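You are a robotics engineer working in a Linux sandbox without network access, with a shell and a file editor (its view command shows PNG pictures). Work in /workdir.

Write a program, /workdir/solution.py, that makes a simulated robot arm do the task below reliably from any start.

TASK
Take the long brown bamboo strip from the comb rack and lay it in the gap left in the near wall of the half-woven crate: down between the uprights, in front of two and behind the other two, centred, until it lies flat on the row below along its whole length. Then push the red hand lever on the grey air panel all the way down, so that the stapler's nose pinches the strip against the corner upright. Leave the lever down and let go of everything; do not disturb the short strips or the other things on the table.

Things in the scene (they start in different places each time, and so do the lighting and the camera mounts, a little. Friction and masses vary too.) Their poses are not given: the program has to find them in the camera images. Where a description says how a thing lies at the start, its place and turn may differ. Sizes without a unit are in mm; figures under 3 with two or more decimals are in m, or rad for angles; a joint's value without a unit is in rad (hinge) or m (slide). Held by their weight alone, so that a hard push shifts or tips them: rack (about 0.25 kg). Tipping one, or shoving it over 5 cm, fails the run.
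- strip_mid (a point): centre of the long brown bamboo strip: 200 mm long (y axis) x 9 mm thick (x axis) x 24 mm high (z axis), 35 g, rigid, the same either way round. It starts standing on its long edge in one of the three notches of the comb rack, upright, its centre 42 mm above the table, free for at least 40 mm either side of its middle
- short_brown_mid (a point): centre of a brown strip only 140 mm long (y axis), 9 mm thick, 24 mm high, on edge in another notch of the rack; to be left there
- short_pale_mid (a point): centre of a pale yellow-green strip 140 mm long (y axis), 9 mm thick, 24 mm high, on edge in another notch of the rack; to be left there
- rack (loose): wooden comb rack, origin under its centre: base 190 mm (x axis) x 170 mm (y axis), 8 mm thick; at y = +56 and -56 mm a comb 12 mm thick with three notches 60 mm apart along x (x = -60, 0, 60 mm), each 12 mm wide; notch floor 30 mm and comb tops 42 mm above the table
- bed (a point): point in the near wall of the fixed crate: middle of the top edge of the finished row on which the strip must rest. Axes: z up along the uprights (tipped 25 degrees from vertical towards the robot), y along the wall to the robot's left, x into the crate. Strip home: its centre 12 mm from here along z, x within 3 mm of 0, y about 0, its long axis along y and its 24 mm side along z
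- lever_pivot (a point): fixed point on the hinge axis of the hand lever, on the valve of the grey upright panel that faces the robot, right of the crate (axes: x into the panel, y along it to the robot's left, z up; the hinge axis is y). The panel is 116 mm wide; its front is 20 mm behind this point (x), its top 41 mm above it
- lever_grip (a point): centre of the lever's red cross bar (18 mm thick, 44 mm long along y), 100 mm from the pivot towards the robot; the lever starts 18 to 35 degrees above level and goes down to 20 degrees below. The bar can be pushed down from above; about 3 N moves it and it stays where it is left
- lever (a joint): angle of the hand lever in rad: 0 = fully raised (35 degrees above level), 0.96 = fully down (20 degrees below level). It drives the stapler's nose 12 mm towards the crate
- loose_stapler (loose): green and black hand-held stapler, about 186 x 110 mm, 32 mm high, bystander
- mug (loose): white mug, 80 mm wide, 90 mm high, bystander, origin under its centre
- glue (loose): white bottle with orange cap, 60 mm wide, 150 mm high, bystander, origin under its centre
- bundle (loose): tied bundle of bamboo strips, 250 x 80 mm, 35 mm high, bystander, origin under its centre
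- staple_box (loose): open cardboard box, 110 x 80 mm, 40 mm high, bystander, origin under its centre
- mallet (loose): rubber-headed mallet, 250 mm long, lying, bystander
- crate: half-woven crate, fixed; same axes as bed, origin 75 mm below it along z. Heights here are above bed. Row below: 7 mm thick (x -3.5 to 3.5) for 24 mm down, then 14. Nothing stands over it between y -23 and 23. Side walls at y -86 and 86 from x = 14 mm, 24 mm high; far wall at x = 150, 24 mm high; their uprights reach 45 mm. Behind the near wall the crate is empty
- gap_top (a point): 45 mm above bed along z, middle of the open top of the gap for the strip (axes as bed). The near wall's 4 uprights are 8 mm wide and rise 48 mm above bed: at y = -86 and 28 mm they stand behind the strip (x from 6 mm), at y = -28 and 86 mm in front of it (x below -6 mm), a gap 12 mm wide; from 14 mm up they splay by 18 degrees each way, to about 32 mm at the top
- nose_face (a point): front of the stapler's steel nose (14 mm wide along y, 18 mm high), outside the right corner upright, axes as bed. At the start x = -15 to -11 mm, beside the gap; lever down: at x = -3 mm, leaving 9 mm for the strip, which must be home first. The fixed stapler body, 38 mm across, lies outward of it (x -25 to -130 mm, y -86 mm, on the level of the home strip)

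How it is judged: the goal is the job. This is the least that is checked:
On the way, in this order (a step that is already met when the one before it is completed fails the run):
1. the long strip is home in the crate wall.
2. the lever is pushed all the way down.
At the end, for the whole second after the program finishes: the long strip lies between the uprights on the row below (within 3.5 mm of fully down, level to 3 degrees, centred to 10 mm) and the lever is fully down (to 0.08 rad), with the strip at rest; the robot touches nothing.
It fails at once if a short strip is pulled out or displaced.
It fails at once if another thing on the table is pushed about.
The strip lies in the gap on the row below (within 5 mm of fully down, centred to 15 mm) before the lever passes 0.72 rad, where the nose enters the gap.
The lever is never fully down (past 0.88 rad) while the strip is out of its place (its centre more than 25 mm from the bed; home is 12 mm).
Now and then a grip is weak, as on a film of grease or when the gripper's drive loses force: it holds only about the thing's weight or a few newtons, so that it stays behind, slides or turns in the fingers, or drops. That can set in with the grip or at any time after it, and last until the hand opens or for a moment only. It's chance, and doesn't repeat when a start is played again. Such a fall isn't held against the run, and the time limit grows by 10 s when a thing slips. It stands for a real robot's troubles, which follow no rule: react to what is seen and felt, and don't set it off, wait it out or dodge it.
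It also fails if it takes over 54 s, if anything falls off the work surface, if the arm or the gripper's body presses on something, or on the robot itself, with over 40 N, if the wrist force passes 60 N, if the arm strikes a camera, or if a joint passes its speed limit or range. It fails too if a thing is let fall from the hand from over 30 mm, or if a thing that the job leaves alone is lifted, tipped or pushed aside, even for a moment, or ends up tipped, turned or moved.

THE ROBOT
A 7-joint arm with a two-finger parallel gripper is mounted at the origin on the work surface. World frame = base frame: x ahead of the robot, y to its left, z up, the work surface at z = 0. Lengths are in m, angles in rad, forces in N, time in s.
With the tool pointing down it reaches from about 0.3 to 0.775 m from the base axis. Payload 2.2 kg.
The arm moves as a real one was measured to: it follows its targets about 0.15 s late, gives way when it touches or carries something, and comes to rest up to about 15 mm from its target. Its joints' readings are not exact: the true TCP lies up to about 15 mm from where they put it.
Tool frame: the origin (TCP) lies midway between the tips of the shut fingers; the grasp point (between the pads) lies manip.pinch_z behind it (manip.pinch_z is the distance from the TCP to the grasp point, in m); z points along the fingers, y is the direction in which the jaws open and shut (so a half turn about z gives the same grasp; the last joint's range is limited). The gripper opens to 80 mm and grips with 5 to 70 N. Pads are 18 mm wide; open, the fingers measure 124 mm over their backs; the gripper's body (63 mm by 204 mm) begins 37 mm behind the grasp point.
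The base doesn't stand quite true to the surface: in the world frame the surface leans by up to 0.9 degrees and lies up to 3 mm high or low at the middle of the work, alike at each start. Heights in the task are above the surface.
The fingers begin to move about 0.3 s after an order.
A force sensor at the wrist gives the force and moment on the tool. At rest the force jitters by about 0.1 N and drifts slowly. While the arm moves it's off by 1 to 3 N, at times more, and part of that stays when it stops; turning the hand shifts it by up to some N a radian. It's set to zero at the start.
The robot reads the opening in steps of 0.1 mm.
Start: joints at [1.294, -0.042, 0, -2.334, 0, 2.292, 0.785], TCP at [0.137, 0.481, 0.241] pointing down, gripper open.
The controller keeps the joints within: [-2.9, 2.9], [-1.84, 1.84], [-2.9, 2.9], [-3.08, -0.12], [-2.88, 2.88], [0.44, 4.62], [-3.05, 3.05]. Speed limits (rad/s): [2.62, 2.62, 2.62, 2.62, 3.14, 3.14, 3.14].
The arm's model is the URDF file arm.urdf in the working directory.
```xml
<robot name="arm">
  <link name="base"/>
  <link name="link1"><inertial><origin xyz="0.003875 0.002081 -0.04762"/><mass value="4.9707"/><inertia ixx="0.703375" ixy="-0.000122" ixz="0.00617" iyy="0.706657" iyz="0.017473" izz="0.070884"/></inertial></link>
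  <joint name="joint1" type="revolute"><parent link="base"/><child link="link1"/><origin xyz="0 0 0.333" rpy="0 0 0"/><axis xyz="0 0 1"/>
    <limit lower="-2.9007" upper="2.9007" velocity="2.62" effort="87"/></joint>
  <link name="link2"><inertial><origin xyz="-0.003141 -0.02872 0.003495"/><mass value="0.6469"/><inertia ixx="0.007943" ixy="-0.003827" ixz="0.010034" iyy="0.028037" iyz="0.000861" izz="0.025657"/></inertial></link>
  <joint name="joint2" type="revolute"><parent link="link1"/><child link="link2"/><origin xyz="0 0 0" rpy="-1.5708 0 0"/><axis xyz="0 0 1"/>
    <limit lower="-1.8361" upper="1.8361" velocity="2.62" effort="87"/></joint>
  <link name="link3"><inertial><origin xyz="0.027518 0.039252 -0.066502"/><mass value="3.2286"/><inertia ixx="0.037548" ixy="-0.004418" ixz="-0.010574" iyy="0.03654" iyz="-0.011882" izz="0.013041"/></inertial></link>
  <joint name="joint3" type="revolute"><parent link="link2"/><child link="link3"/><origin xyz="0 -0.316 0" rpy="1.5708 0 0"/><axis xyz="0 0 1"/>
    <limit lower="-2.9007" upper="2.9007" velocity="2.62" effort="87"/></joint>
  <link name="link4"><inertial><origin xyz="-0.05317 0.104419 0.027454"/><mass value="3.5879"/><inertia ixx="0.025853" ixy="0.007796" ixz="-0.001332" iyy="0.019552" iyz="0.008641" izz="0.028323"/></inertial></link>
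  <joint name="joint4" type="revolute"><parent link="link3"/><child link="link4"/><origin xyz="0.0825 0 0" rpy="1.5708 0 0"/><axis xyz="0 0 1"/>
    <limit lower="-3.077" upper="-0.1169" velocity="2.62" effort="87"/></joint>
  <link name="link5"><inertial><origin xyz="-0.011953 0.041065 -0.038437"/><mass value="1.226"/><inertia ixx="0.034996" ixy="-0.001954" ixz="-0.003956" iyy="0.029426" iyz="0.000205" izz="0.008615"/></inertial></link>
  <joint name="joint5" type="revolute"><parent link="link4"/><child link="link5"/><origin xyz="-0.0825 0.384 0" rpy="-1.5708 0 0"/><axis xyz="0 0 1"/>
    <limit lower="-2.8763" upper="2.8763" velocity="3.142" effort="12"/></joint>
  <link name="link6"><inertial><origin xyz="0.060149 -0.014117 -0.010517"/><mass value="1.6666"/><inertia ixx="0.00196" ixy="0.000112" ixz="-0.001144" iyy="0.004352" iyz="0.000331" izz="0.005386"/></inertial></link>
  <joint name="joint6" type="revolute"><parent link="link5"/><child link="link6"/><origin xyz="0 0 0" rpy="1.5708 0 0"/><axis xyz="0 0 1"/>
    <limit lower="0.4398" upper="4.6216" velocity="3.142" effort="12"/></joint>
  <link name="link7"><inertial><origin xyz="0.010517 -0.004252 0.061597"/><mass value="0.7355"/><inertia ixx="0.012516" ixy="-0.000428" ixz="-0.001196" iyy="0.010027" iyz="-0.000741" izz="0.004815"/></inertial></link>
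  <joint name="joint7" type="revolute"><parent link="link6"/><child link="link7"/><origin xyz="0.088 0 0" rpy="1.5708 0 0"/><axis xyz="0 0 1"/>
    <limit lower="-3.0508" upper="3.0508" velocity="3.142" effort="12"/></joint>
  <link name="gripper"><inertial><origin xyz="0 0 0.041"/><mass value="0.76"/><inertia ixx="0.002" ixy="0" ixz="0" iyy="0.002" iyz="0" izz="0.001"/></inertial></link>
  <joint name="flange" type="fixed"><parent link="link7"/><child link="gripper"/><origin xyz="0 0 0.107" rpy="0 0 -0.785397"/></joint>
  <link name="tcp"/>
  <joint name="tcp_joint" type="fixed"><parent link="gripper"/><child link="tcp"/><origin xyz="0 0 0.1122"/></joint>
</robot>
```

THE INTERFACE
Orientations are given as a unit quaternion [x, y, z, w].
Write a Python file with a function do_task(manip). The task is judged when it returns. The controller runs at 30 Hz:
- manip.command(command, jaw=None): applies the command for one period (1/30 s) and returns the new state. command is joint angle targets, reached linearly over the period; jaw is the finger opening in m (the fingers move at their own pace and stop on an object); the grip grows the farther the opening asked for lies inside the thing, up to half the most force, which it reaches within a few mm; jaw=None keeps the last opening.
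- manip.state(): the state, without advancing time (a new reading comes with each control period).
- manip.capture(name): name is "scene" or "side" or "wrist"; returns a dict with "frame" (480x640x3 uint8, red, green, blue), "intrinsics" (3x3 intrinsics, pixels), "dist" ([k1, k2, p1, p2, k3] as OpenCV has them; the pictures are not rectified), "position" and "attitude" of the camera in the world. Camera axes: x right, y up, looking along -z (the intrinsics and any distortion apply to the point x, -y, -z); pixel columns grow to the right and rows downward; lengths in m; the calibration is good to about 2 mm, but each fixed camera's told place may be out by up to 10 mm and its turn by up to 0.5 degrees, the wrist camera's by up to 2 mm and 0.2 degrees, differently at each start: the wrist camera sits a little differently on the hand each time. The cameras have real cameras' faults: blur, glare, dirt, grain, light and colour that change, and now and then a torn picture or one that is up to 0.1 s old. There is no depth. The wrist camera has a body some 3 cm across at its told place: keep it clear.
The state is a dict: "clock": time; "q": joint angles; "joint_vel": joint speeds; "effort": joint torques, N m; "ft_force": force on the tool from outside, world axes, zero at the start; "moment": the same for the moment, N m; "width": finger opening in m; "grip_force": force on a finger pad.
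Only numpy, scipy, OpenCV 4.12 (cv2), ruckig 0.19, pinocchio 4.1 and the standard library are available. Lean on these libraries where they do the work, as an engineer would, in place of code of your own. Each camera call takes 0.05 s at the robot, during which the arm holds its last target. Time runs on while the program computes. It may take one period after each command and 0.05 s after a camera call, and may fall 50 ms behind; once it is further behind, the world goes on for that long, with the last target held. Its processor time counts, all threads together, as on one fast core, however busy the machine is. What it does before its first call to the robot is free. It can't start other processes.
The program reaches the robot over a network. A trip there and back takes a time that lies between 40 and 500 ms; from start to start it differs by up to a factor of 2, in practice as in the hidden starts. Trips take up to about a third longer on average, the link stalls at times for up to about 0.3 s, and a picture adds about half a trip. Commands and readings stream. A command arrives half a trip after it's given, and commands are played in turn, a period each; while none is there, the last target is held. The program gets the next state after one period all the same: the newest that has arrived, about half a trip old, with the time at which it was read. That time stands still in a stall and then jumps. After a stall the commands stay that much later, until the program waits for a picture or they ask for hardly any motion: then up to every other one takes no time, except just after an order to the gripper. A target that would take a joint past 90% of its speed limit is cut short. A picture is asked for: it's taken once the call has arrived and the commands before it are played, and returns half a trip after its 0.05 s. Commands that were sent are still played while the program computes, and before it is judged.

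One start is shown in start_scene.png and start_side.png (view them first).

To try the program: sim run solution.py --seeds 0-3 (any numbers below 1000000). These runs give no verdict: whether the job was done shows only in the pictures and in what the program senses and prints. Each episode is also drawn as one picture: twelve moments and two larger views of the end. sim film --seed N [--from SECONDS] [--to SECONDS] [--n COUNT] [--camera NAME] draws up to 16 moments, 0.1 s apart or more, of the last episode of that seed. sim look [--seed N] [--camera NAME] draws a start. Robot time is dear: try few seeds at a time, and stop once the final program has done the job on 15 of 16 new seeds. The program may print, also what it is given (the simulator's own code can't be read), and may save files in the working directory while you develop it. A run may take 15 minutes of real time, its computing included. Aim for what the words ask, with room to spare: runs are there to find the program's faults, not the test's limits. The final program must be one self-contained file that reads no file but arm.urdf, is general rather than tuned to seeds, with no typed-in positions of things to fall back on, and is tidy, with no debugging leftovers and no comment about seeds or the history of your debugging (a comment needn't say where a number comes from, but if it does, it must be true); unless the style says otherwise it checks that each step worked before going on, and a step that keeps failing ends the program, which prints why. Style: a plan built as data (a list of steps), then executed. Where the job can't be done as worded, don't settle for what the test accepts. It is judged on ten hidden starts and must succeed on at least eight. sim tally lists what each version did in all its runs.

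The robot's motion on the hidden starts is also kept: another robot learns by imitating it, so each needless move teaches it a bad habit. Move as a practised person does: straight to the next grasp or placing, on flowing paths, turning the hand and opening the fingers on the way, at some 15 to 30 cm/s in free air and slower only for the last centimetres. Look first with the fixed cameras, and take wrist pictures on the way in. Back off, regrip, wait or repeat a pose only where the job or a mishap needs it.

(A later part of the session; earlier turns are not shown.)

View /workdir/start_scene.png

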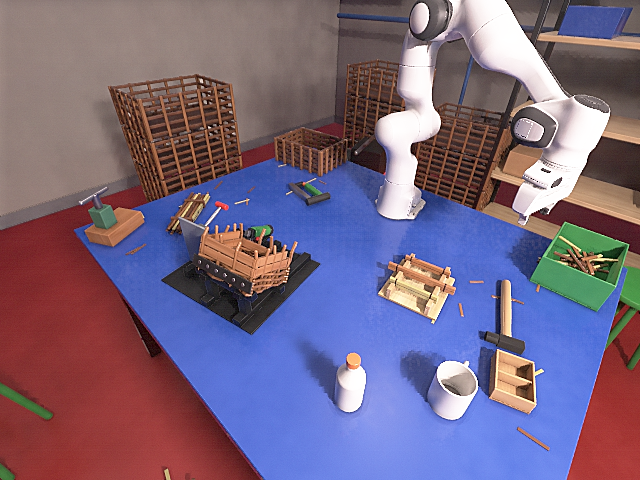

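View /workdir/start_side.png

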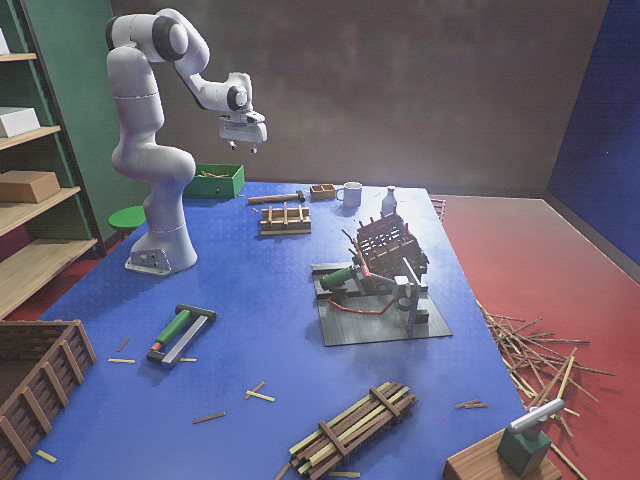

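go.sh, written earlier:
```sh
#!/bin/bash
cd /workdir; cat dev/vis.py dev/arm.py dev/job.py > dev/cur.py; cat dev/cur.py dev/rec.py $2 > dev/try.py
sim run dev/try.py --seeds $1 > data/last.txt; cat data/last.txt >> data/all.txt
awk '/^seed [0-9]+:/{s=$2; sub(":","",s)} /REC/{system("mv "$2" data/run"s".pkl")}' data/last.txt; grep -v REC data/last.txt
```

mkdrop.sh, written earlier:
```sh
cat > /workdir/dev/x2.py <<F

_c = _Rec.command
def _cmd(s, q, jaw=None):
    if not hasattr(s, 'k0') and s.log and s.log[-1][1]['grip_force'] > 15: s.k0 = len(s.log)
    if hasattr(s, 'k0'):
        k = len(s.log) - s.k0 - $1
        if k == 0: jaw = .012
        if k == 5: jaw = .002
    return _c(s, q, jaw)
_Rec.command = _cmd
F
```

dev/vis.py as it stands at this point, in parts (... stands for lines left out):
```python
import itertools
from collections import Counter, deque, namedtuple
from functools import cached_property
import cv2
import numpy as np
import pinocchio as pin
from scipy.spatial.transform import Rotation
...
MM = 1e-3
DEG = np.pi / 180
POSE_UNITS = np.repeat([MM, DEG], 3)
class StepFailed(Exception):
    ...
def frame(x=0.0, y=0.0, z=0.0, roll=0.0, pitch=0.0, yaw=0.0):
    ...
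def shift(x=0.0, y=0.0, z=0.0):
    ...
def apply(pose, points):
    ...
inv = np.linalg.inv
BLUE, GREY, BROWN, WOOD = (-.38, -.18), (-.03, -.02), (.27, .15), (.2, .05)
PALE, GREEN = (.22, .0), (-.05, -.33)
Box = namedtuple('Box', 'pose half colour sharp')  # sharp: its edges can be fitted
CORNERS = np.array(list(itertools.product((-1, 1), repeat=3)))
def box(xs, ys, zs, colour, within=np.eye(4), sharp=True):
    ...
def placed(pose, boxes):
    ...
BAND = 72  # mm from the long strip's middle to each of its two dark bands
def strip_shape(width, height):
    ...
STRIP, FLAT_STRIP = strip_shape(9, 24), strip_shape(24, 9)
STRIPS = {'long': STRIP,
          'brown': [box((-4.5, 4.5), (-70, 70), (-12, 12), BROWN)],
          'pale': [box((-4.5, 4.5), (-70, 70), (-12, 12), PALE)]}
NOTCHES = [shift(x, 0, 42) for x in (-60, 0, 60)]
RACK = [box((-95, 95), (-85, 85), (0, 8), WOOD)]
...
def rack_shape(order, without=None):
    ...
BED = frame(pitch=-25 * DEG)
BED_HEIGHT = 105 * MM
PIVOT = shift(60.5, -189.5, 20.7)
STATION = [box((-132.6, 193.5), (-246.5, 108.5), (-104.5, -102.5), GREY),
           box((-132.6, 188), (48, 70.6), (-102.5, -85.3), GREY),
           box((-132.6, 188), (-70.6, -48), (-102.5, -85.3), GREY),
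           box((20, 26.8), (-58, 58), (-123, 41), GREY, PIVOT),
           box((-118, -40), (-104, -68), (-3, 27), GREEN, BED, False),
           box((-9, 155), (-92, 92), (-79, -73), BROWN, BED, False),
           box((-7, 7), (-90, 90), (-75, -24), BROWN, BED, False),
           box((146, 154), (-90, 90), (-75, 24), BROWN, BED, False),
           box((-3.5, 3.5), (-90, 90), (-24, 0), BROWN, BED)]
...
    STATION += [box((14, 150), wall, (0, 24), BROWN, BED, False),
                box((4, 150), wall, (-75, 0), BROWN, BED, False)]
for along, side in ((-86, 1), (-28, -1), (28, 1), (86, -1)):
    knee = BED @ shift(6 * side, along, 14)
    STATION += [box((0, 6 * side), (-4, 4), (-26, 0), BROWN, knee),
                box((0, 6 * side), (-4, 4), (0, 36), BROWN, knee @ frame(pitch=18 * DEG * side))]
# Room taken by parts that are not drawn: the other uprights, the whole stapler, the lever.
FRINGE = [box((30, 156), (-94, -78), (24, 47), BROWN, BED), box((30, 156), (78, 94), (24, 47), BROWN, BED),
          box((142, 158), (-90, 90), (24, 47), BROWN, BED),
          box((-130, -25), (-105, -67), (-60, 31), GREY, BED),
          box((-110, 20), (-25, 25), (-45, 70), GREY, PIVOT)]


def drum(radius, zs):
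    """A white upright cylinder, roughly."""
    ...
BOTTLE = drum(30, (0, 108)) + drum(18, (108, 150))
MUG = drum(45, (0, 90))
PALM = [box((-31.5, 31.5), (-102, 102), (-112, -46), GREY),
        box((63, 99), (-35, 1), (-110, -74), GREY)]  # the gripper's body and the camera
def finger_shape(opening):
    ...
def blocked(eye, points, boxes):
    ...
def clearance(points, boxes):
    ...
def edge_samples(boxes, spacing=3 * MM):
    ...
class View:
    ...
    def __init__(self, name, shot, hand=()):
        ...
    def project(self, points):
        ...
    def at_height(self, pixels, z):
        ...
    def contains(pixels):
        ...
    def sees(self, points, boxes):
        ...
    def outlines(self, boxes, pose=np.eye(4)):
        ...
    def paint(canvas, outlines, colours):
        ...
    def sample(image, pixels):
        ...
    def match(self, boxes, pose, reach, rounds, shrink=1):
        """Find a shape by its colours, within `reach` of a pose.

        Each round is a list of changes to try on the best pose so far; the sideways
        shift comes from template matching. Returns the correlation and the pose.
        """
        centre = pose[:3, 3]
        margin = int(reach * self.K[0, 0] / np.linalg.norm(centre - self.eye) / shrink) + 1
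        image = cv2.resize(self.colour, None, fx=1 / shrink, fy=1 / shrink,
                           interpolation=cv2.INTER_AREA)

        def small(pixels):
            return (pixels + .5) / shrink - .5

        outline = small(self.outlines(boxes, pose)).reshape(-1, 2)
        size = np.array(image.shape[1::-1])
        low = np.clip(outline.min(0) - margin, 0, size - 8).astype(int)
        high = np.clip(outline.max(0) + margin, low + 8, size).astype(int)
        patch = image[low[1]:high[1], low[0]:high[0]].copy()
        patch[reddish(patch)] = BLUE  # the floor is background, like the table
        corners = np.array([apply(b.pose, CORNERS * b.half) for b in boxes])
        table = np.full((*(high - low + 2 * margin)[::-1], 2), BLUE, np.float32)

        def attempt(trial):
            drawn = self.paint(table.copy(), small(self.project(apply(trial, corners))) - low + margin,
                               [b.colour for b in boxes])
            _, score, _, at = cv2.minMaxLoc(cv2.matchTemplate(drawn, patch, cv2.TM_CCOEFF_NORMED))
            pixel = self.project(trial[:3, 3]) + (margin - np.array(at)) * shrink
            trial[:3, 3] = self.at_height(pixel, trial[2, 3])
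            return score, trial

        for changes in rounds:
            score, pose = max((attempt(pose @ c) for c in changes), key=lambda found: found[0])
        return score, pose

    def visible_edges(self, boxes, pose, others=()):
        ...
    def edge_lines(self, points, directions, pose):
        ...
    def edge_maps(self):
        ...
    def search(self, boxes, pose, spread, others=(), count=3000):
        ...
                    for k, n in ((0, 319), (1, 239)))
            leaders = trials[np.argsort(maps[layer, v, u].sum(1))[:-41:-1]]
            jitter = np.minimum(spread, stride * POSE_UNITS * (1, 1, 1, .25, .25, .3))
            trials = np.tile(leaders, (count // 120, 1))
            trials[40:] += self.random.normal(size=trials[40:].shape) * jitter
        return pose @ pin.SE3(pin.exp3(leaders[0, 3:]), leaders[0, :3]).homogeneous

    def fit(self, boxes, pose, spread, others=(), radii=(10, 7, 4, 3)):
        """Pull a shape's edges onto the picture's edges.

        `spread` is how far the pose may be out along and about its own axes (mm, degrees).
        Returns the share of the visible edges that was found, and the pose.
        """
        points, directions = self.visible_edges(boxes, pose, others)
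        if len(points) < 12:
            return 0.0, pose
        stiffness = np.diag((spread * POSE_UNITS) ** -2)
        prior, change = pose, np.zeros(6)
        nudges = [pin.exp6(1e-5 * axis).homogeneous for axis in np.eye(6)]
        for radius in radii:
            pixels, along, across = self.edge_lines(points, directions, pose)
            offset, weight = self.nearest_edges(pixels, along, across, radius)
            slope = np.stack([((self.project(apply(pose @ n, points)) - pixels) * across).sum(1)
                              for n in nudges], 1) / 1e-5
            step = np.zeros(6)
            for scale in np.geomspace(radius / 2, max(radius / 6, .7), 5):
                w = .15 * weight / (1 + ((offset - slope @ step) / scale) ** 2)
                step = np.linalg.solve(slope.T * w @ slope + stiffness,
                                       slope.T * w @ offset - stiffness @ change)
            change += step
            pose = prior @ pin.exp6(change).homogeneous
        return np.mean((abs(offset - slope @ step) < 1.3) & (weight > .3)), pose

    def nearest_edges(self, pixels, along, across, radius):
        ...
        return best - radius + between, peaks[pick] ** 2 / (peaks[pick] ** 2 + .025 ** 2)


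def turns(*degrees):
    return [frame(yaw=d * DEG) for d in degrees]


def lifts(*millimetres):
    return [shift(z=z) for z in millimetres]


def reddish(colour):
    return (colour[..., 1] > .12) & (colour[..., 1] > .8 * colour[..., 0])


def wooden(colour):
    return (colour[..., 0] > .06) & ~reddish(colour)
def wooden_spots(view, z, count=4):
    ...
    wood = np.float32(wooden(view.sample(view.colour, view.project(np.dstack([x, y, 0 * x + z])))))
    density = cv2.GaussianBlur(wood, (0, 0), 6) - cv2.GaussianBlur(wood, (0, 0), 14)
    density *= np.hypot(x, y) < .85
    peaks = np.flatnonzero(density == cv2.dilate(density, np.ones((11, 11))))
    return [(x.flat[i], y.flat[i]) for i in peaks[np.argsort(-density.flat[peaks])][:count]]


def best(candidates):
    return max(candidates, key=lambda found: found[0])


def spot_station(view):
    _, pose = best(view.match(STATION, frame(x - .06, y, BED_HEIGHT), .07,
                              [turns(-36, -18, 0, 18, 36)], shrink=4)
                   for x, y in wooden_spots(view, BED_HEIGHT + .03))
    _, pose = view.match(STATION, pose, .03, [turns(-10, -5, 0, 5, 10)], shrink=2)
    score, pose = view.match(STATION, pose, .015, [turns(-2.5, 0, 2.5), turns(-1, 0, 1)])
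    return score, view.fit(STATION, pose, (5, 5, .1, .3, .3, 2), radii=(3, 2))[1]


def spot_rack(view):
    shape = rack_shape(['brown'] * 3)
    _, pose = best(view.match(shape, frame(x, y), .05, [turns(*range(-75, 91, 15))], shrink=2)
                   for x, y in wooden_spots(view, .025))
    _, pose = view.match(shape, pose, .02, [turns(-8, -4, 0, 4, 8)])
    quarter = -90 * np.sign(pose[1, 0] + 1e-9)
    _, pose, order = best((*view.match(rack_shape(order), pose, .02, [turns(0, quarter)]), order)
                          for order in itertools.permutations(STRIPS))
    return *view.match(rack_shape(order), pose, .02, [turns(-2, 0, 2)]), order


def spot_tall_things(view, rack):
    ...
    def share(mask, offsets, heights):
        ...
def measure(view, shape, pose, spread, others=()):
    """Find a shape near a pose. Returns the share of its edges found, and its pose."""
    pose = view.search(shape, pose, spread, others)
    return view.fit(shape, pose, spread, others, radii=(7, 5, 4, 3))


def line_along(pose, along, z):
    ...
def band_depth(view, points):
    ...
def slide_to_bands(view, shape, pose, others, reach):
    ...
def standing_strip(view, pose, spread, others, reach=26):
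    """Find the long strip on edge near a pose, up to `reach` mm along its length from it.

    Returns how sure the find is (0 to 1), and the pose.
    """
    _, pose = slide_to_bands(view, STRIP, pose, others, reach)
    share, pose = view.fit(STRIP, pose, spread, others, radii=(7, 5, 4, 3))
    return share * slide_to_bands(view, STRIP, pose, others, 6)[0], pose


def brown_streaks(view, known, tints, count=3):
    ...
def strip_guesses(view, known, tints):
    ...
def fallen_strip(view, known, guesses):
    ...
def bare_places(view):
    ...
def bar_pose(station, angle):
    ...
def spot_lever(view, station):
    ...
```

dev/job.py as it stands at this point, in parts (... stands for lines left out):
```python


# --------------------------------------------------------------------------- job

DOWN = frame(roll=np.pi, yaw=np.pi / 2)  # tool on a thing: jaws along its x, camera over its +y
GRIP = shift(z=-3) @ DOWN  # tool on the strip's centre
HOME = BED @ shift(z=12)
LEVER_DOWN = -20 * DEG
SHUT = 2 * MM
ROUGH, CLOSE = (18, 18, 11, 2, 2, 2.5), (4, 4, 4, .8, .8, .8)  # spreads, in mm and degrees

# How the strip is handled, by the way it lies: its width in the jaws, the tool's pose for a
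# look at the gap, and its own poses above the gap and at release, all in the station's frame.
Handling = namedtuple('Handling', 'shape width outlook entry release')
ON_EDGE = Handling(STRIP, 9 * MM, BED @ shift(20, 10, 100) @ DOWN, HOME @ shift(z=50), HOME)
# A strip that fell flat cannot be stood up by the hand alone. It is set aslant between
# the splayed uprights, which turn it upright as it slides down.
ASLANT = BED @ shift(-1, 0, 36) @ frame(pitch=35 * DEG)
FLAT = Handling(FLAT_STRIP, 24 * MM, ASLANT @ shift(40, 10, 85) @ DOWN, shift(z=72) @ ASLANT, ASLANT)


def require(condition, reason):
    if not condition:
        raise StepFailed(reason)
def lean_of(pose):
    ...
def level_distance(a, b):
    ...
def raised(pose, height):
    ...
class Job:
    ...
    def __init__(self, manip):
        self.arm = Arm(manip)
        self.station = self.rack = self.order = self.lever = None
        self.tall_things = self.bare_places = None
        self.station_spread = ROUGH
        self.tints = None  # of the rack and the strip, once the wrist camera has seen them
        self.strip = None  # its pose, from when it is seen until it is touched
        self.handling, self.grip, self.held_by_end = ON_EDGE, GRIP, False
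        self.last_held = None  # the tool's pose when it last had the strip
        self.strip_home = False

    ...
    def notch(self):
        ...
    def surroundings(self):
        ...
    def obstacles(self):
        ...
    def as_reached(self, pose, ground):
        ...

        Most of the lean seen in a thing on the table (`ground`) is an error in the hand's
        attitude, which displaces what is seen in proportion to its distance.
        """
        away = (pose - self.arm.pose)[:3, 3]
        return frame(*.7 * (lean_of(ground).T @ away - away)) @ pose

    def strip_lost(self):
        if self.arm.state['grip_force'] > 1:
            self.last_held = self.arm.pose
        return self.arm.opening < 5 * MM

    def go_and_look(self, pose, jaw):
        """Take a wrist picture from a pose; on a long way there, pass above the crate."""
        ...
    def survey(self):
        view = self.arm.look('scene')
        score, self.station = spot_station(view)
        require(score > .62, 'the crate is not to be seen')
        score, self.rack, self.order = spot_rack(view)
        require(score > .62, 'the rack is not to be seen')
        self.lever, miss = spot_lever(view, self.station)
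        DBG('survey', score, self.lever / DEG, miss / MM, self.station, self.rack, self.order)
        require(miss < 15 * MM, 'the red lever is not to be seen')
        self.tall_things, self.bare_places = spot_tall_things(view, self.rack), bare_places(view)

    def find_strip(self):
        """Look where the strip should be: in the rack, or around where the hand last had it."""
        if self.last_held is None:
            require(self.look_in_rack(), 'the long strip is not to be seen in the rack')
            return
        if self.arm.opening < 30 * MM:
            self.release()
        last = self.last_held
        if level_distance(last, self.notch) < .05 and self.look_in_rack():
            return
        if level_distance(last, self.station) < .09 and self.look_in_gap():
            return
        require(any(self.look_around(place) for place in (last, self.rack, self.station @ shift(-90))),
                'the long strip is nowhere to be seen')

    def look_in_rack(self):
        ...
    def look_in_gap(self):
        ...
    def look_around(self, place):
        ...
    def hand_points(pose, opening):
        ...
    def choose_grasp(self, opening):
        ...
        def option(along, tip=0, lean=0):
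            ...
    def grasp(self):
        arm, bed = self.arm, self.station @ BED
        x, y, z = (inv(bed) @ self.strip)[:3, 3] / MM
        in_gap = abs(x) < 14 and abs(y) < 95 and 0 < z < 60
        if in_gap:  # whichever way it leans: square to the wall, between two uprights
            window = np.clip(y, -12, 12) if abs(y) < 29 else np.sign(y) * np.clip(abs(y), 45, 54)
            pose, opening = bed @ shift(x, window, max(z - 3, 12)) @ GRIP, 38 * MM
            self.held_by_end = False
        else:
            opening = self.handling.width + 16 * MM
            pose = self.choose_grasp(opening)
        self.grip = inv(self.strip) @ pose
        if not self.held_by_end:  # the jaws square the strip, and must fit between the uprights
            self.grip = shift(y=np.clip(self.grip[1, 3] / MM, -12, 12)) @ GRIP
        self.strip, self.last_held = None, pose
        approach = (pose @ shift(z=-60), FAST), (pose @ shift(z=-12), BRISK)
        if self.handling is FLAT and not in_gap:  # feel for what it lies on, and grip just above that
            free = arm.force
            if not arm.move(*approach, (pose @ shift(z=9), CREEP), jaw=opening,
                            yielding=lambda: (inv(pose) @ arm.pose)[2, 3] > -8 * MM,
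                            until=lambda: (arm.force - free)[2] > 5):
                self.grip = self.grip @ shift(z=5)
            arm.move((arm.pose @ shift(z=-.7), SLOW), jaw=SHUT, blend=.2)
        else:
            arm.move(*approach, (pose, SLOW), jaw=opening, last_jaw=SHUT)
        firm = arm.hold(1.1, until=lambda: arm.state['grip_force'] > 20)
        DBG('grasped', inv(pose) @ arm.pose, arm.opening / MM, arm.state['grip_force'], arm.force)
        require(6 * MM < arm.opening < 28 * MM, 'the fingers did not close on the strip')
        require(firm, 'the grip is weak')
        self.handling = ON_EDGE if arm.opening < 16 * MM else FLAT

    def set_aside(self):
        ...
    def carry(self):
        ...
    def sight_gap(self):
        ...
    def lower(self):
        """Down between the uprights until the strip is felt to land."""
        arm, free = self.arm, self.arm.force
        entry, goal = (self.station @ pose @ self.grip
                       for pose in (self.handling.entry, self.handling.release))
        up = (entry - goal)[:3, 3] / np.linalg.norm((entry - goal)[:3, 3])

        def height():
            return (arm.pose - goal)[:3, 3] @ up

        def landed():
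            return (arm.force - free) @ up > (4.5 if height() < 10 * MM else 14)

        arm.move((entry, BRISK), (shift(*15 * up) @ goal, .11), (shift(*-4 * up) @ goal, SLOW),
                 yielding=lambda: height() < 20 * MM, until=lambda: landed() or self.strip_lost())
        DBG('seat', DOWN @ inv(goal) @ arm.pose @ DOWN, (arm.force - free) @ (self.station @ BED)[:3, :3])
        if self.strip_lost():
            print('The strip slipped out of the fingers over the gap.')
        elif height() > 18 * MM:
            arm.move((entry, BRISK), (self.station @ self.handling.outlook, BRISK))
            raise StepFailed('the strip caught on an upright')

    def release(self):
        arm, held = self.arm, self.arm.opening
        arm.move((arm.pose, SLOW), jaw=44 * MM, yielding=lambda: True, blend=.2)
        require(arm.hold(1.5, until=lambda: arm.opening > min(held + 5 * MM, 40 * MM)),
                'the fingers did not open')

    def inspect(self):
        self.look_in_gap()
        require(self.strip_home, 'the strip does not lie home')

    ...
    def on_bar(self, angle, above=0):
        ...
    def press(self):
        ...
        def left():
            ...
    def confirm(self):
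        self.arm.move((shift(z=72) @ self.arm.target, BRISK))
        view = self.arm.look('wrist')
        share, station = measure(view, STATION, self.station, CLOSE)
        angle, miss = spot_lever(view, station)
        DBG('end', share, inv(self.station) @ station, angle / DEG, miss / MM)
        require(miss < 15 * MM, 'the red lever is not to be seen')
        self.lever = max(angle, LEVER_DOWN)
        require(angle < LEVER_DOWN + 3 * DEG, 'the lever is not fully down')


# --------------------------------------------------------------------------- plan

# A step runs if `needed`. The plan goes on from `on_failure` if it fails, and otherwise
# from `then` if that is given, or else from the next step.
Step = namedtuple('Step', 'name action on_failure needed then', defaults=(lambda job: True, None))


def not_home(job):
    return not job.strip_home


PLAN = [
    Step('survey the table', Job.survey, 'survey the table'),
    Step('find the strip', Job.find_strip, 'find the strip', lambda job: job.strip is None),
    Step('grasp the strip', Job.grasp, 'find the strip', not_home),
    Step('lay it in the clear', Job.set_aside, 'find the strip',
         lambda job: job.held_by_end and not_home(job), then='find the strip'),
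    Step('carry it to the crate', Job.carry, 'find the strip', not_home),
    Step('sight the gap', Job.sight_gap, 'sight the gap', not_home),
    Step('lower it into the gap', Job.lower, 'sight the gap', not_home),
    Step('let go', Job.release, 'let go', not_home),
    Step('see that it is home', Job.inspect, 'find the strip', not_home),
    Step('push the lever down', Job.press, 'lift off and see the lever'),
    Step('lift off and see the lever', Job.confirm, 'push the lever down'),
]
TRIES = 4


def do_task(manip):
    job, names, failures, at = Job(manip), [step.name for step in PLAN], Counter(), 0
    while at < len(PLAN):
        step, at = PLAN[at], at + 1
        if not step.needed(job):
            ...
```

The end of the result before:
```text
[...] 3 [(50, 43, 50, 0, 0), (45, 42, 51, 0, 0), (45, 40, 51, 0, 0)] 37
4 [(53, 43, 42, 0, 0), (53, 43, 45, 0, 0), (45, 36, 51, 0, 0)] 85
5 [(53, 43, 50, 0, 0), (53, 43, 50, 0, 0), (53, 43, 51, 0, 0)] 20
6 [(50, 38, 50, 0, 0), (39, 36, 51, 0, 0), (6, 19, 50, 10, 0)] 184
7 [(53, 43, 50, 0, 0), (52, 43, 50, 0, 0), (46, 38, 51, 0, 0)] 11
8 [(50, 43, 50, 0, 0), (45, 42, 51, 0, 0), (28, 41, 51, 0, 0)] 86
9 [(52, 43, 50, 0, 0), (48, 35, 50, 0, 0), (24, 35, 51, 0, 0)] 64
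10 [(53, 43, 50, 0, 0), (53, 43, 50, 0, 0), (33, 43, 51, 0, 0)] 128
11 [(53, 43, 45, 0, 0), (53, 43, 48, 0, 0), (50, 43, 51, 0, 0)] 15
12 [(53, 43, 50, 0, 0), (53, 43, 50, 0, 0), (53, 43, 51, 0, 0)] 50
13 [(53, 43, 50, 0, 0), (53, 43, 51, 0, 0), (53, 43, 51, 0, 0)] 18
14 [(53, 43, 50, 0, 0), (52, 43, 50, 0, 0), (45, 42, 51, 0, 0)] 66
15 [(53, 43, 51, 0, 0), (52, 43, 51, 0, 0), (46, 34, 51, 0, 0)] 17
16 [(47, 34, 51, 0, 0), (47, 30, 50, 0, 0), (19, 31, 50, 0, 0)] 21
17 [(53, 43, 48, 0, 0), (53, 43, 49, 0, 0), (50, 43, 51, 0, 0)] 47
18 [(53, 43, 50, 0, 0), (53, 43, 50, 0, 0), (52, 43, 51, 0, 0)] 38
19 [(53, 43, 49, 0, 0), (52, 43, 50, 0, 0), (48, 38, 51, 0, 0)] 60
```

```bash
cd /workdir/dev; python3 - <<'E'
def rep(s,a,b):
    assert a in s,a
    return s.replace(a,b)
s=open('vis.py').read()
s='''"""Lay the long bamboo strip in the crate's near wall, then push the stapler's lever down.

The scene camera finds the rack and the crate roughly. On the way in, the wrist camera fits box
models of them to its pictures, which places them relative to the hand. The last millimetres
go by touch. PLAN, at the end, lists the steps and where to go on from when one fails.
"""

'''+s
s=rep(s,'''    pose = view.search(shape, pose, spread, others)
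    return view.fit(shape, pose, spread, others, radii=(7, 5, 4, 3))
''','''    found = []
    for width, count in ((spread, 4000), (np.minimum(spread, (4, 4, 5, 1, 1, 1)), 2000)):
        found.append(view.fit(shape, view.search(shape, pose, width, others, count), spread, others))
        pose = found[-1][1]
    return best(found)
''')
s=rep(s,"radii=(10, 7, 4, 3)","radii=(7, 5, 4, 3)").replace("view.fit(STRIP, pose, spread, others, radii=(7, 5, 4, 3))","view.fit(STRIP, pose, spread, others)")
s=rep(s,'''def lifts(*millimetres):
    return [shift(z=z) for z in millimetres]


''','')
s=rep(s,"def best(candidates):\n",'def best(candidates):\n    """The tuple with the highest score, which comes first in each."""\n').replace("max((attempt(pose @ c) for c in changes), key=lambda found: found[0])","best(attempt(pose @ change) for change in changes)")
s=rep(s,"def spot_station(view):\n",'def spot_station(view):\n    """Score and pose of the station in a fixed camera\'s picture."""\n')
s=rep(s,"def spot_rack(view):\n",'def spot_rack(view):\n    """Score and pose of the rack in a fixed camera\'s picture, and the order of its strips."""\n')
s=rep(s,'''FRINGE = [box((30, 156), (-94, -78), (24, 47), BROWN, BED), box(''','''FRINGE = [box((30, 156), (-94, -78), (24, 47), BROWN, BED),
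          box(''')
open('vis.py','w').write(s)

s=open('job.py').read()
s=rep(s,"LEVER_DOWN = -20 * DEG","LEVER_UP, LEVER_DOWN = 35 * DEG, -20 * DEG").replace("frame(pitch=35 * DEG)","frame(pitch=36 * DEG)").replace("LEVER_DOWN + 3 * DEG","LEVER_DOWN + 2 * DEG")
s=rep(s,"""        require(miss < 15 * MM, 'the red lever is not to be seen')
        self.tall""","""        if miss > 15 * MM:  # the bar is hidden: sweep the whole of its travel
            self.lever = LEVER_UP
        self.tall""")
s=rep(s,"        self.strip_home = False\n","        self.gripped = self.strip_home = False\n")
s=rep(s,'''    def strip_lost(self):
''','''    def holds_strip(self):
        return self.gripped and self.arm.opening > EMPTY

    def strip_lost(self):
        """Watch the grip, noting where the strip was last felt."""
''').replace("        return self.arm.opening < 5 * MM","        return not self.holds_strip()").replace("SHUT = 2 * MM\n","SHUT, EMPTY = 2 * MM, 5 * MM  # the opening ordered to grip, and below which nothing is held\n")
s=rep(s,"        if self.arm.opening < 30 * MM:","        if EMPTY < self.arm.opening < 30 * MM:")
s=rep(s,"        firm = arm.hold(1.1, until=lambda: arm.state['grip_force'] > 20)\n","        arm.hold(1.2, until=lambda: arm.state['grip_force'] > 1 or arm.opening < EMPTY)\n        firm = arm.hold(.4, until=lambda: arm.state['grip_force'] > 20)\n").replace("6 * MM < arm.opening < 28","EMPTY < arm.opening < 28")
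s=rep(s,"        self.handling = ON_EDGE if arm.opening < 16 * MM else FLAT","        self.gripped, self.handling = True, ON_EDGE if arm.opening < 16 * MM else FLAT")
s=rep(s,'''        if self.strip_lost():
            print('The strip slipped out of the fingers over the gap.')
        elif height()''','''        require(self.holds_strip(), 'the strip slipped out of the fingers')
        if height()''')
s=rep(s,"                'the fingers did not open')\n","                'the fingers did not open')\n        self.gripped = False\n")
s=rep(s,"""        self.look_in_gap()
        require""","""        self.look_in_gap()
        require""")
a=s.index("def not_home");b=s.index("TRIES =")
s=s[:a]+'''PLAN = [
    Step('survey the table', Job.survey, 'survey the table'),
    Step('find the strip', Job.find_strip, 'find the strip',
         lambda job: job.lacks_strip() and job.strip is None),
    Step('grasp the strip', Job.grasp, 'find the strip', Job.lacks_strip),
    Step('lay it in the clear', Job.set_aside, 'find the strip',
         lambda job: job.holds_strip() and job.held_by_end, then='find the strip'),
    Step('carry it to the crate', Job.carry, 'find the strip', Job.holds_strip),
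    Step('sight the gap', Job.sight_gap, 'sight the gap', Job.holds_strip),
    Step('lower it into the gap', Job.lower, 'sight the gap', Job.holds_strip),
    Step('let go', Job.release, 'let go', Job.holds_strip),
    Step('see that it is home', Job.inspect, 'find the strip', lambda job: not job.strip_home),
    Step('push the lever down', Job.press, 'lift off and see the lever'),
    Step('lift off and see the lever', Job.confirm, 'push the lever down'),
]
'''+s[b:]
s=s.replace("None))\n\n\nPLAN","None))\nPLAN")
s=rep(s,"    def strip_lost(self):\n","    def lacks_strip(self):\n        return not (self.holds_strip() or self.strip_home)\n\n    def strip_lost(self):\n")
open('job.py','w').write(s)
E
cat > build.sh <<'E'
cd /workdir; cat dev/vis.py dev/arm.py dev/job.py | grep -v '^ *DBG(' > solution.py
E
sh build.sh; wc -l ../solution.py; awk 'length>104' ../solution.py; sed -n '/--- job/,$p' ../solution.py
for p in "14 9" "15 38"; do set -- $p; sh mkdrop.sh $2; ./go.sh $1 dev/x2.py | grep -vE "survey|1 run|    rack|    station"; done
```

```text
1139 ../solution.py
                       [(s, view.search(s, strip, (5, 5, 7, 3, 3, 2), known)) for s in (STRIP, FLAT_STRIP)])
        place = next((p for p in places if clearance(self.hand_points(p @ GRIP, .08), things) > .03), None)
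# --------------------------------------------------------------------------- job

DOWN = frame(roll=np.pi, yaw=np.pi / 2)  # tool on a thing: jaws along its x, camera over its +y
GRIP = shift(z=-3) @ DOWN  # tool on the strip's centre
HOME = BED @ shift(z=12)
LEVER_UP, LEVER_DOWN = 35 * DEG, -20 * DEG
SHUT, EMPTY = 2 * MM, 5 * MM  # the opening ordered to grip, and below which nothing is held
ROUGH, CLOSE = (18, 18, 11, 2, 2, 2.5), (4, 4, 4, .8, .8, .8)  # spreads, in mm and degrees

# How the strip is handled, by the way it lies: its width in the jaws, the tool's pose for a
# look at the gap, and its own poses above the gap and at release, all in the station's frame.
Handling = namedtuple('Handling', 'shape width outlook entry release')
ON_EDGE = Handling(STRIP, 9 * MM, BED @ shift(20, 10, 100) @ DOWN, HOME @ shift(z=50), HOME)
# A strip that fell flat cannot be stood up by the hand alone. It is set aslant between
# the splayed uprights, which turn it upright as it slides down.
ASLANT = BED @ shift(-1, 0, 36) @ frame(pitch=36 * DEG)
FLAT = Handling(FLAT_STRIP, 24 * MM, ASLANT @ shift(40, 10, 85) @ DOWN, shift(z=72) @ ASLANT, ASLANT)


def require(condition, reason):
    if not condition:
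        raise StepFailed(reason)


def lean_of(pose):
    """The rotation that tips the vertical onto a pose's z axis."""
    return pin.exp3(np.cross((0, 0, 1), pose[:3, 2]))


def level_distance(a, b):
    return np.linalg.norm((a - b)[:2, 3])


def raised(pose, height):
    return frame(z=max(0, height - pose[2, 3])) @ pose


class Job:
    """What is known about the scene, and the steps that act on it."""

    def __init__(self, manip):
        self.arm = Arm(manip)
        self.station = self.rack = self.order = self.lever = None
        self.tall_things = self.bare_places = None
        self.station_spread = ROUGH
        self.tints = None  # of the rack and the strip, once the wrist camera has seen them
        self.strip = None  # its pose, from when it is seen until it is touched
        self.handling, self.grip, self.held_by_end = ON_EDGE, GRIP, False
        self.last_held = None  # the tool's pose when it last had the strip
        self.gripped = self.strip_home = False

    @property
    def notch(self):
        return self.rack @ NOTCHES[self.order.index('long')]

    def surroundings(self):
        """Everything known but the long strip."""
        return placed(self.station, STATION) + placed(self.rack, rack_shape(self.order, 'long'))

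    def obstacles(self):
        return self.surroundings() + placed(self.station, FRINGE)

    def as_reached(self, pose, ground):
        """A pose seen from the hand, moved to where the joint readings will put it on arrival.

        Most of the lean seen in a thing on the table (`ground`) is an error in the hand's
        attitude, which displaces what is seen in proportion to its distance.
        """
        away = (pose - self.arm.pose)[:3, 3]
        return frame(*.7 * (lean_of(ground).T @ away - away)) @ pose

    def holds_strip(self):
        return self.gripped and self.arm.opening > EMPTY

    def lacks_strip(self):
        return not (self.holds_strip() or self.strip_home)

    def strip_lost(self):
        """Watch the grip, noting where the strip was last felt."""
        if self.arm.state['grip_force'] > 1:
            self.last_held = self.arm.pose
        return not self.holds_strip()

    def go_and_look(self, pose, jaw):
        """Take a wrist picture from a pose; on a long way there, pass above the crate."""
        here, legs = self.arm.target, [pose]
        if self.last_held is not None and level_distance(here, pose) > .07:
            out = here @ shift(z=-50) if here[2, 3] < .17 else here
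            legs = [out, raised(out, .23), raised(pose, .23), pose]
        self.arm.move(*[(leg, FAST) for leg in legs], jaw=jaw)
        if self.arm.opening < jaw - 8 * MM:
            self.arm.hold(1, until=lambda: self.arm.opening > jaw - 8 * MM)
        return self.arm.look('wrist')

    # ----- finding things

    def survey(self):
        view = self.arm.look('scene')
        score, self.station = spot_station(view)
        require(score > .62, 'the crate is not to be seen')
        score, self.rack, self.order = spot_rack(view)
        require(score > .62, 'the rack is not to be seen')
        self.lever, miss = spot_lever(view, self.station)
        if miss > 15 * MM:  # the bar is hidden: sweep the whole of its travel
            self.lever = LEVER_UP
        self.tall_things, self.bare_places = spot_tall_things(view, self.rack), bare_places(view)

    def find_strip(self):
        """Look where the strip should be: in the rack, or around where the hand last had it."""
        if self.last_held is None:
            require(self.look_in_rack(), 'the long strip is not to be seen in the rack')
            return
        if EMPTY < self.arm.opening < 30 * MM:
            self.release()
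        last = self.last_held
        if level_distance(last, self.notch) < .05 and self.look_in_rack():
            return
        if level_distance(last, self.station) < .09 and self.look_in_gap():
            return
        require(any(self.look_around(place) for place in (last, self.rack, self.station @ shift(-90))),
                'the long strip is nowhere to be seen')

    def look_in_rack(self):
        view = self.go_and_look(self.notch @ shift(10, 24, 118) @ DOWN, 56 * MM)
        share, rack = measure(view, rack_shape(self.order), self.rack, ROUGH)
        require(share > .42, 'the rack is not clear in the wrist picture')
        if self.tints is None:  # the readings' errors in height and lean are much alike at the crate
            self.station = pin.SE3(lean_of(rack) @ lean_of(self.station).T @ self.station[:3, :3],
                                   np.r_[self.station[:2, 3], BED_HEIGHT + rack[2, 3]]).homogeneous
        self.rack = rack
        score, strip, slot = best(
            (*standing_strip(view, rack @ notch, (1.5, 1.5, .1, .05, 2, 1), placed(rack, RACK)), k)
            for k, notch in enumerate(NOTCHES))
        if score < .5:
            return False
        if self.order[slot] != 'long':
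            swap = {'long': self.order[slot], self.order[slot]: 'long'}
            self.order = tuple(swap.get(name, name) for name in self.order)
            raise StepFailed('the long strip is in another notch than it seemed')
        lines = (line_along(rack @ shift(30), np.arange(-30, 30), 8),
                 line_along(strip, np.arange(-50, 50), 12))
        self.tints = [np.median(view.sample(view.colour, view.project(line))[:, 1]) for line in lines]
        self.strip, self.handling = self.as_reached(strip, rack), ON_EDGE
        return True

    def look_in_gap(self):
        view = self.go_and_look(self.station @ BED @ shift(0, 6, 110) @ DOWN, 44 * MM)
        share, station = measure(view, STATION, self.station, self.station_spread,
                                 placed(self.station @ HOME, STRIP))
        require(share > .42, 'the crate is not clear in the wrist picture')
        self.station = self.as_reached(station, station)
        home, around, spread = station @ HOME, placed(station, STATION), (2, 2, 3, 2, 5, 1)
        score, strip = standing_strip(view, home, spread, around)
        off = inv(home) @ strip
        self.strip_home = (score > .55 and (abs(off[:3, 3]) < np.array([3.5, 7, 3]) * MM).all()
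                           and abs(off[2, 1]) < 2.5 * DEG)
        if not self.strip_home:
            score, strip = best(standing_strip(view, home @ shift(x, 0, z) @ frame(pitch=tip * DEG),
                                               spread, around, reach=80)
                                for x, z, tip in ((0, 0, 0), (-1, 8, -15), (-2, 15, -30), (0, 21, -55),
                                                  (0, 24, -70), (0, 21, 55)))
            if score < .45:
                return False
            self.strip, self.handling = self.as_reached(strip, station), ON_EDGE
        return True

    def look_around(self, place):
        """Look down on a place from high up, then closely at the strip if it is there."""
        outlook, strip = frame(place[0, 3], place[1, 3] + .03, .27) @ DOWN, None
        for _ in range(2):
            view = self.go_and_look(outlook, 70 * MM)
            for name, boxes in (('rack', RACK), ('station', STATION)):
                if view.contains(view.project(getattr(self, name)[:3, 3])):
                    share, pose = measure(view, boxes, getattr(self, name), (10, 10, 5, 1, 1, 2))
                    if share > .45:
                        setattr(self, name, pose)
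            known = self.surroundings()
            guesses = (strip_guesses(view, known, self.tints) if strip is None else
                       [(s, view.search(s, strip, (5, 5, 7, 3, 3, 2), known)) for s in (STRIP, FLAT_STRIP)])
            score, shape, strip = fallen_strip(view, known, guesses)
            if score < .45:
                return False
            outlook = raised(strip @ shift(10, 20, 125), .15) @ DOWN
            while clearance(self.hand_points(outlook, 70 * MM), self.obstacles()) < .015:
                outlook = shift(z=15) @ outlook
        ground = min(self.rack, self.station, key=lambda pose: level_distance(pose, strip))
        self.strip, self.handling = self.as_reached(strip, ground), ON_EDGE if shape is STRIP else FLAT
        return True

    # ----- moving the strip

    @staticmethod
    def hand_points(pose, opening):
        return apply(pose, edge_samples(PALM + finger_shape(opening), 8 * MM)[0])

    def choose_grasp(self, opening):
        """Tool pose on the strip: square on its middle, unless something stands in the way."""
        near = [b for b in self.obstacles()
                if apply(b.pose, CORNERS * b.half)[:, 2].max() > self.strip[2, 3]]
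        tall = placed(self.rack, self.tall_things)

        def option(along, tip=0, lean=0):
            pose = (self.strip @ shift(0, along, -6) @ frame(pitch=tip * DEG) @ shift(z=6)
                    @ frame(roll=lean * DEG) @ GRIP)
            points = np.vstack([self.hand_points(pose @ shift(z=z), opening) for z in (0, -20, -60)])
            return min(clearance(points, near), clearance(points, tall) - 10 * MM if tall else 1), pose

        tips = (0, -6, 6, -12, 12) if self.handling is ON_EDGE else (0,)
        middle = []
        for tip, along in itertools.product(tips, (0, -5, 5, -10, 10)):
            middle.append(option(along, tip))
            if middle[-1][0] > 2 * MM:
                break
        room, pose = best(middle)
        self.held_by_end = room < -1.5 * MM
        if self.held_by_end:
            for lean in (0, 25):
                room, pose = best(option(side * along, lean=-side * lean)
                                  for side in (1, -1) for along in (35, 60, 78, 88))
                if room > 2 * MM:
                    break
        require(room > -1.5 * MM, 'there is no room for the hand around the strip')
        return pose

    def grasp(self):
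        arm, bed = self.arm, self.station @ BED
        x, y, z = (inv(bed) @ self.strip)[:3, 3] / MM
        in_gap = abs(x) < 14 and abs(y) < 95 and 0 < z < 60
        if in_gap:  # whichever way it leans: square to the wall, between two uprights
            window = np.clip(y, -12, 12) if abs(y) < 29 else np.sign(y) * np.clip(abs(y), 45, 54)
            pose, opening = bed @ shift(x, window, max(z - 3, 12)) @ GRIP, 38 * MM
            self.held_by_end = False
        else:
            opening = self.handling.width + 16 * MM
            pose = self.choose_grasp(opening)
        self.grip = inv(self.strip) @ pose
        if not self.held_by_end:  # the jaws square the strip, and must fit between the uprights
            self.grip = shift(y=np.clip(self.grip[1, 3] / MM, -12, 12)) @ GRIP
        self.strip, self.last_held = None, pose
        approach = (pose @ shift(z=-60), FAST), (pose @ shift(z=-12), BRISK)
        if self.handling is FLAT and not in_gap:  # feel for what it lies on, and grip just above that
            free = arm.force
            if not arm.move(*approach, (pose @ shift(z=9), CREEP), jaw=opening,
                            yielding=lambda: (inv(pose) @ arm.pose)[2, 3] > -8 * MM,
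                            until=lambda: (arm.force - free)[2] > 5):
                self.grip = self.grip @ shift(z=5)
            arm.move((arm.pose @ shift(z=-.7), SLOW), jaw=SHUT, blend=.2)
        else:
            arm.move(*approach, (pose, SLOW), jaw=opening, last_jaw=SHUT)
        arm.hold(1.2, until=lambda: arm.state['grip_force'] > 1 or arm.opening < EMPTY)
        firm = arm.hold(.4, until=lambda: arm.state['grip_force'] > 20)
        require(EMPTY < arm.opening < 28 * MM, 'the fingers did not close on the strip')
        require(firm, 'the grip is weak')
        self.gripped, self.handling = True, ON_EDGE if arm.opening < 16 * MM else FLAT

    def set_aside(self):
        """Lay a strip that could only be had by its end on bare table, to take it by the middle."""
        arm, here = self.arm, self.arm.target
        things = self.obstacles() + placed(self.rack, self.tall_things)
        z = self.rack[2, 3] + self.handling.shape[0].half[2]
        places = sorted((frame(x, y, z) for x, y in self.bare_places),
                        key=lambda place: level_distance(place, here))
        place = next((p for p in places if clearance(self.hand_points(p @ GRIP, .08), things) > .03), None)
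        require(place is not None, 'there is no bare place on the table')
        goal = place @ self.grip
        height = .2 if level_distance(here, self.station) < .25 else .12
        lost = arm.move((here @ shift(z=-30), .1), (raised(here, height), FAST),
                        (raised(goal, height), FAST), (shift(z=20) @ goal, FAST), until=self.strip_lost)
        require(not lost, 'the strip slipped out of the fingers')
        free = arm.force
        arm.move((shift(z=-20) @ goal, SLOW), yielding=lambda: True,
                 until=lambda: (arm.force - free)[2] > 5)
        self.release()
        self.last_held = arm.pose @ inv(self.grip)
        arm.move((shift(z=40) @ arm.target, FAST))

    def carry(self):
        arm, bed = self.arm, self.station @ BED
        here, outlook = arm.target, self.station @ self.handling.outlook
        clear = here @ shift(z=-45)
        # Be above the crate's uprights before the strip's leading end gets there.
        start, end = (apply(inv(bed), pose[:3, 3])[1] for pose in (clear, outlook))
        share = np.clip((start - .24) / max(start - end, .01), .05, .9)
        via = pin.SE3.Interpolate(pin.SE3(clear), pin.SE3(outlook), share).homogeneous
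        via[2, 3] += max(0, .095 - apply(inv(bed), via[:3, 3])[2]) / bed[2, 2]
        lost = arm.move((here @ shift(z=-12), .1), (clear, FAST), (raised(via, bed[2, 3] + .07), FAST),
                        (outlook, FAST), until=self.strip_lost)
        require(not lost, 'the strip slipped out of the fingers')

    def sight_gap(self):
        view = self.arm.look('wrist')
        held = placed(self.arm.pose @ inv(self.grip), self.handling.shape)
        share, station = measure(view, STATION, self.station, ROUGH, held)
        require(share > .47, 'the crate is not clear in the wrist picture')
        self.station, self.station_spread = self.as_reached(station, station), CLOSE

    def lower(self):
        """Down between the uprights until the strip is felt to land."""
        arm, free = self.arm, self.arm.force
        entry, goal = (self.station @ pose @ self.grip
                       for pose in (self.handling.entry, self.handling.release))
        up = (entry - goal)[:3, 3] / np.linalg.norm((entry - goal)[:3, 3])

        def height():
            return (arm.pose - goal)[:3, 3] @ up

        def landed():
            return (arm.force - free) @ up > (4.5 if height() < 10 * MM else 14)

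        arm.move((entry, BRISK), (shift(*15 * up) @ goal, .11), (shift(*-4 * up) @ goal, SLOW),
                 yielding=lambda: height() < 20 * MM, until=lambda: landed() or self.strip_lost())
        require(self.holds_strip(), 'the strip slipped out of the fingers')
        if height() > 18 * MM:
            arm.move((entry, BRISK), (self.station @ self.handling.outlook, BRISK))
            raise StepFailed('the strip caught on an upright')

    def release(self):
        arm, held = self.arm, self.arm.opening
        arm.move((arm.pose, SLOW), jaw=44 * MM, yielding=lambda: True, blend=.2)
        require(arm.hold(1.5, until=lambda: arm.opening > min(held + 5 * MM, 40 * MM)),
                'the fingers did not open')
        self.gripped = False

    def inspect(self):
        self.look_in_gap()
        require(self.strip_home, 'the strip does not lie home')

    # ----- the lever

    def on_bar(self, angle, above=0):
        """Fingertips on top of the bar, the hand leaning away from the panel."""
        return (bar_pose(self.station, angle) @ shift(z=above) @ frame(pitch=-12 * DEG)
                @ shift(z=9) @ DOWN)

    def press(self):
        arm, free, end = self.arm, self.arm.force, self.on_bar(LEVER_DOWN)

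        def left():
            return (arm.pose - end)[2, 3]

        arc = np.arange(self.lever - 4 * DEG, LEVER_DOWN + 6 * DEG, -2 * DEG)
        stopped = arm.move(
            (self.on_bar(self.lever, 40), FAST), (self.on_bar(self.lever, 10), BRISK),
            (self.on_bar(self.lever), SLOW), (self.on_bar(self.lever - 2 * DEG), SLOW),
            *[(self.on_bar(angle), .12) for angle in arc], (end, CREEP),
            (self.on_bar(LEVER_DOWN, -18), CREEP), jaw=SHUT, yielding=lambda: True,
            until=lambda: left() < 8 * MM and (arm.force - free)[2] > 9)
        require(stopped, "the lever's end stop was not felt")

    def confirm(self):
        self.arm.move((shift(z=72) @ self.arm.target, BRISK))
        view = self.arm.look('wrist')
        share, station = measure(view, STATION, self.station, CLOSE)
        angle, miss = spot_lever(view, station)
        require(miss < 15 * MM, 'the red lever is not to be seen')
        self.lever = max(angle, LEVER_DOWN)
        require(angle < LEVER_DOWN + 2 * DEG, 'the lever is not fully down')


# --------------------------------------------------------------------------- plan

# A step runs if `needed`. The plan goes on from `on_failure` if it fails, and otherwise
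# from `then` if that is given, or else from the next step.
Step = namedtuple('Step', 'name action on_failure needed then', defaults=(lambda job: True, None))
PLAN = [
    Step('survey the table', Job.survey, 'survey the table'),
    Step('find the strip', Job.find_strip, 'find the strip',
         lambda job: job.lacks_strip() and job.strip is None),
    Step('grasp the strip', Job.grasp, 'find the strip', Job.lacks_strip),
    Step('lay it in the clear', Job.set_aside, 'find the strip',
         lambda job: job.holds_strip() and job.held_by_end, then='find the strip'),
    Step('carry it to the crate', Job.carry, 'find the strip', Job.holds_strip),
    Step('sight the gap', Job.sight_gap, 'sight the gap', Job.holds_strip),
    Step('lower it into the gap', Job.lower, 'sight the gap', Job.holds_strip),
    Step('let go', Job.release, 'let go', Job.holds_strip),
    Step('see that it is home', Job.inspect, 'find the strip', lambda job: not job.strip_home),
    Step('push the lever down', Job.press, 'lift off and see the lever'),
    Step('lift off and see the lever', Job.confirm, 'push the lever down'),
]
TRIES = 4


def do_task(manip):
    job, names, failures, at = Job(manip), [step.name for step in PLAN], Counter(), 0
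    while at < len(PLAN):
        step, at = PLAN[at], at + 1
        if not step.needed(job):
            continue
        try:
            step.action(job)
            reason, back = 'the strip needs a new grasp', step.then
        except StepFailed as failure:
            reason, back = failure, step.on_failure
        if back:
            failures[step.name] += 1
            if failures[step.name] == TRIES:
                print(f'Giving up after {TRIES} tries of "{step.name}": {reason}.')
                return
            print(f'After "{step.name}": {reason}. Going on from "{back}".')
            at = names.index(back)
    print('Done: the strip is home and the lever is down.')
seed 14: ran (39.68 s, 1.78 s of it while the program computed)
  : {'wrist_N': 18.07, 'joint_speed': 0.59}
    strip 0.75 1 [0.1, 0.8, -0.0, 0.0, -0.6, 0.0]
    grasp 13.36 [-0.0, 0.0, 0.0, -0.0, 0.0, 0.0]
    grasped [-0.3, -0.1, -0.3, 0.1, -0.1, -0.1] 8.78 34.97 [-0.1, 0.3, 0.1]
    After "carry it to the crate": the strip slipped out of the fingers. Going on from "find the strip".
    strip 0.36 2 [-0.2, 19.7, -0.0, -0.0, -0.7, 0.1]
    fallen 0.78 [511.2, 139.3, 55.8, -0.2, -1.0, -14.1] True
    fallen 0.93 [507.9, 141.3, 57.8, 1.1, -2.1, -13.8] True
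    gap 0.73 [648.3, -101.9, 116.8, -1.0, -2.2, 10.0]
    seat [-0.1, 0.4, -3.2, 0.1, 0.2, 0.1] [-0.5, 0.5, -0.3]
    home 0.78 0.0 [-1.0, -26.9, 0.2, 0.2, -0.9, 0.2]
    in gap 0.16 [-0.1, -5.9, 24.3, -0.4, -69.4, 0.2]
    After "see that it is home": the strip does not lie home. Going on from "find the strip".
    grasp 10.43 [-0.0, -88.0, 0.0, -0.0, 0.0, 0.0]
    grasped [-0.1, -0.6, 8.1, 0.1, -0.1, 0.2] 23.71 34.86 [-0.1, 0.1, -0.1]
    After "lay it in the clear": the strip needs a new grasp. Going on from "find the strip".
    fallen 0.97 [406.4, -103.4, 16.5, 1.4, 1.9, -0.1] True
    fallen 0.86 [404.7, -100.2, 13.8, 1.5, 4.8, 0.0] True
    grasp 18.88 [-0.0, -0.0, 0.0, 0.0, -0.0, 0.0]
    grasped [0.1, -0.4, 3.0, 0.1, -0.0, 0.1] 23.71 34.99 [-0.1, 0.0, 1.1]
    gap 0.71 [647.9, -102.8, 114.9, -0.9, -2.1, 10.0]
    seat [2.0, 0.8, 0.8, 0.1, -0.4, 0.4] [4.1, 0.1, 2.2]
    home 0.72 0.86 [-1.0, 0.3, -0.4, -0.5, 1.3, -0.2]
    lever True [-2.5, -0.3, -7.1] [-5.5, 2.2, 7.8]
    end 0.44 [4.7, -2.3, -15.2, -2.6, 0.4, -1.3] -20.0 0.09
    Done: the strip is home and the lever is down.
seed 14 drawn, picture: /workdir/pics/film_46_14.png
seed 15: ran (16.29 s, 1.42 s of it while the program computed)
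  : {'wrist_N': 2.72, 'joint_speed': 0.47}
    strip 0.77 1 [-0.2, 7.6, -0.0, -0.0, -1.3, 0.1]
    grasp 12.84 [0.0, 0.0, -0.0, 0.0, 0.0, 0.0]
    grasped [-0.5, -0.0, 0.6, 0.1, -0.1, -0.1] 8.78 34.99 [-0.2, 0.0, 0.3]
    After "carry it to the crate": the strip slipped out of the fingers. Going on from "find the strip".
    fallen 0.76 [577.9, -71.9, 40.4, 0.0, -1.6, -27.7] True
    fallen 0.87 [575.2, -70.5, 41.2, 0.8, -3.0, -27.4] True
    gap 0.73 [585.1, -99.8, 116.9, -0.6, -2.4, -13.5]
    seat [0.5, 1.8, -3.3, 0.3, 0.1, -0.1] [0.1, -0.2, -0.3]
    home 0.64 0.0 [-0.1, -27.0, 1.1, -0.2, -5.3, -0.2]
    in gap 0.4 [-0.3, 21.2, 22.0, -0.6, -54.6, 0.2]
    After "see that it is home": the strip does not lie home. Going on from "find the strip".
    grasp -4.0 [-0.0, 88.0, -0.0, -25.0, 0.0, 0.0]
    After "grasp the strip": there is no room for the hand around the strip. Going on from "find the strip".
    grasp -4.0 [-0.0, 88.0, -0.0, -25.0, 0.0, 0.0]
    After "grasp the strip": there is no room for the hand around the strip. Going on from "find the strip".
    grasp -4.0 [-0.0, 88.0, -0.0, -25.0, 0.0, 0.0]
    After "grasp the strip": there is no room for the hand around the strip. Going on from "find the strip".
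    grasp -4.0 [-0.0, 88.0, -0.0, -25.0, 0.0, 0.0]
    Giving up after 4 tries of "grasp the strip": there is no room for the hand around the strip.
seed 15 drawn, picture: /workdir/pics/film_47_15.png
```

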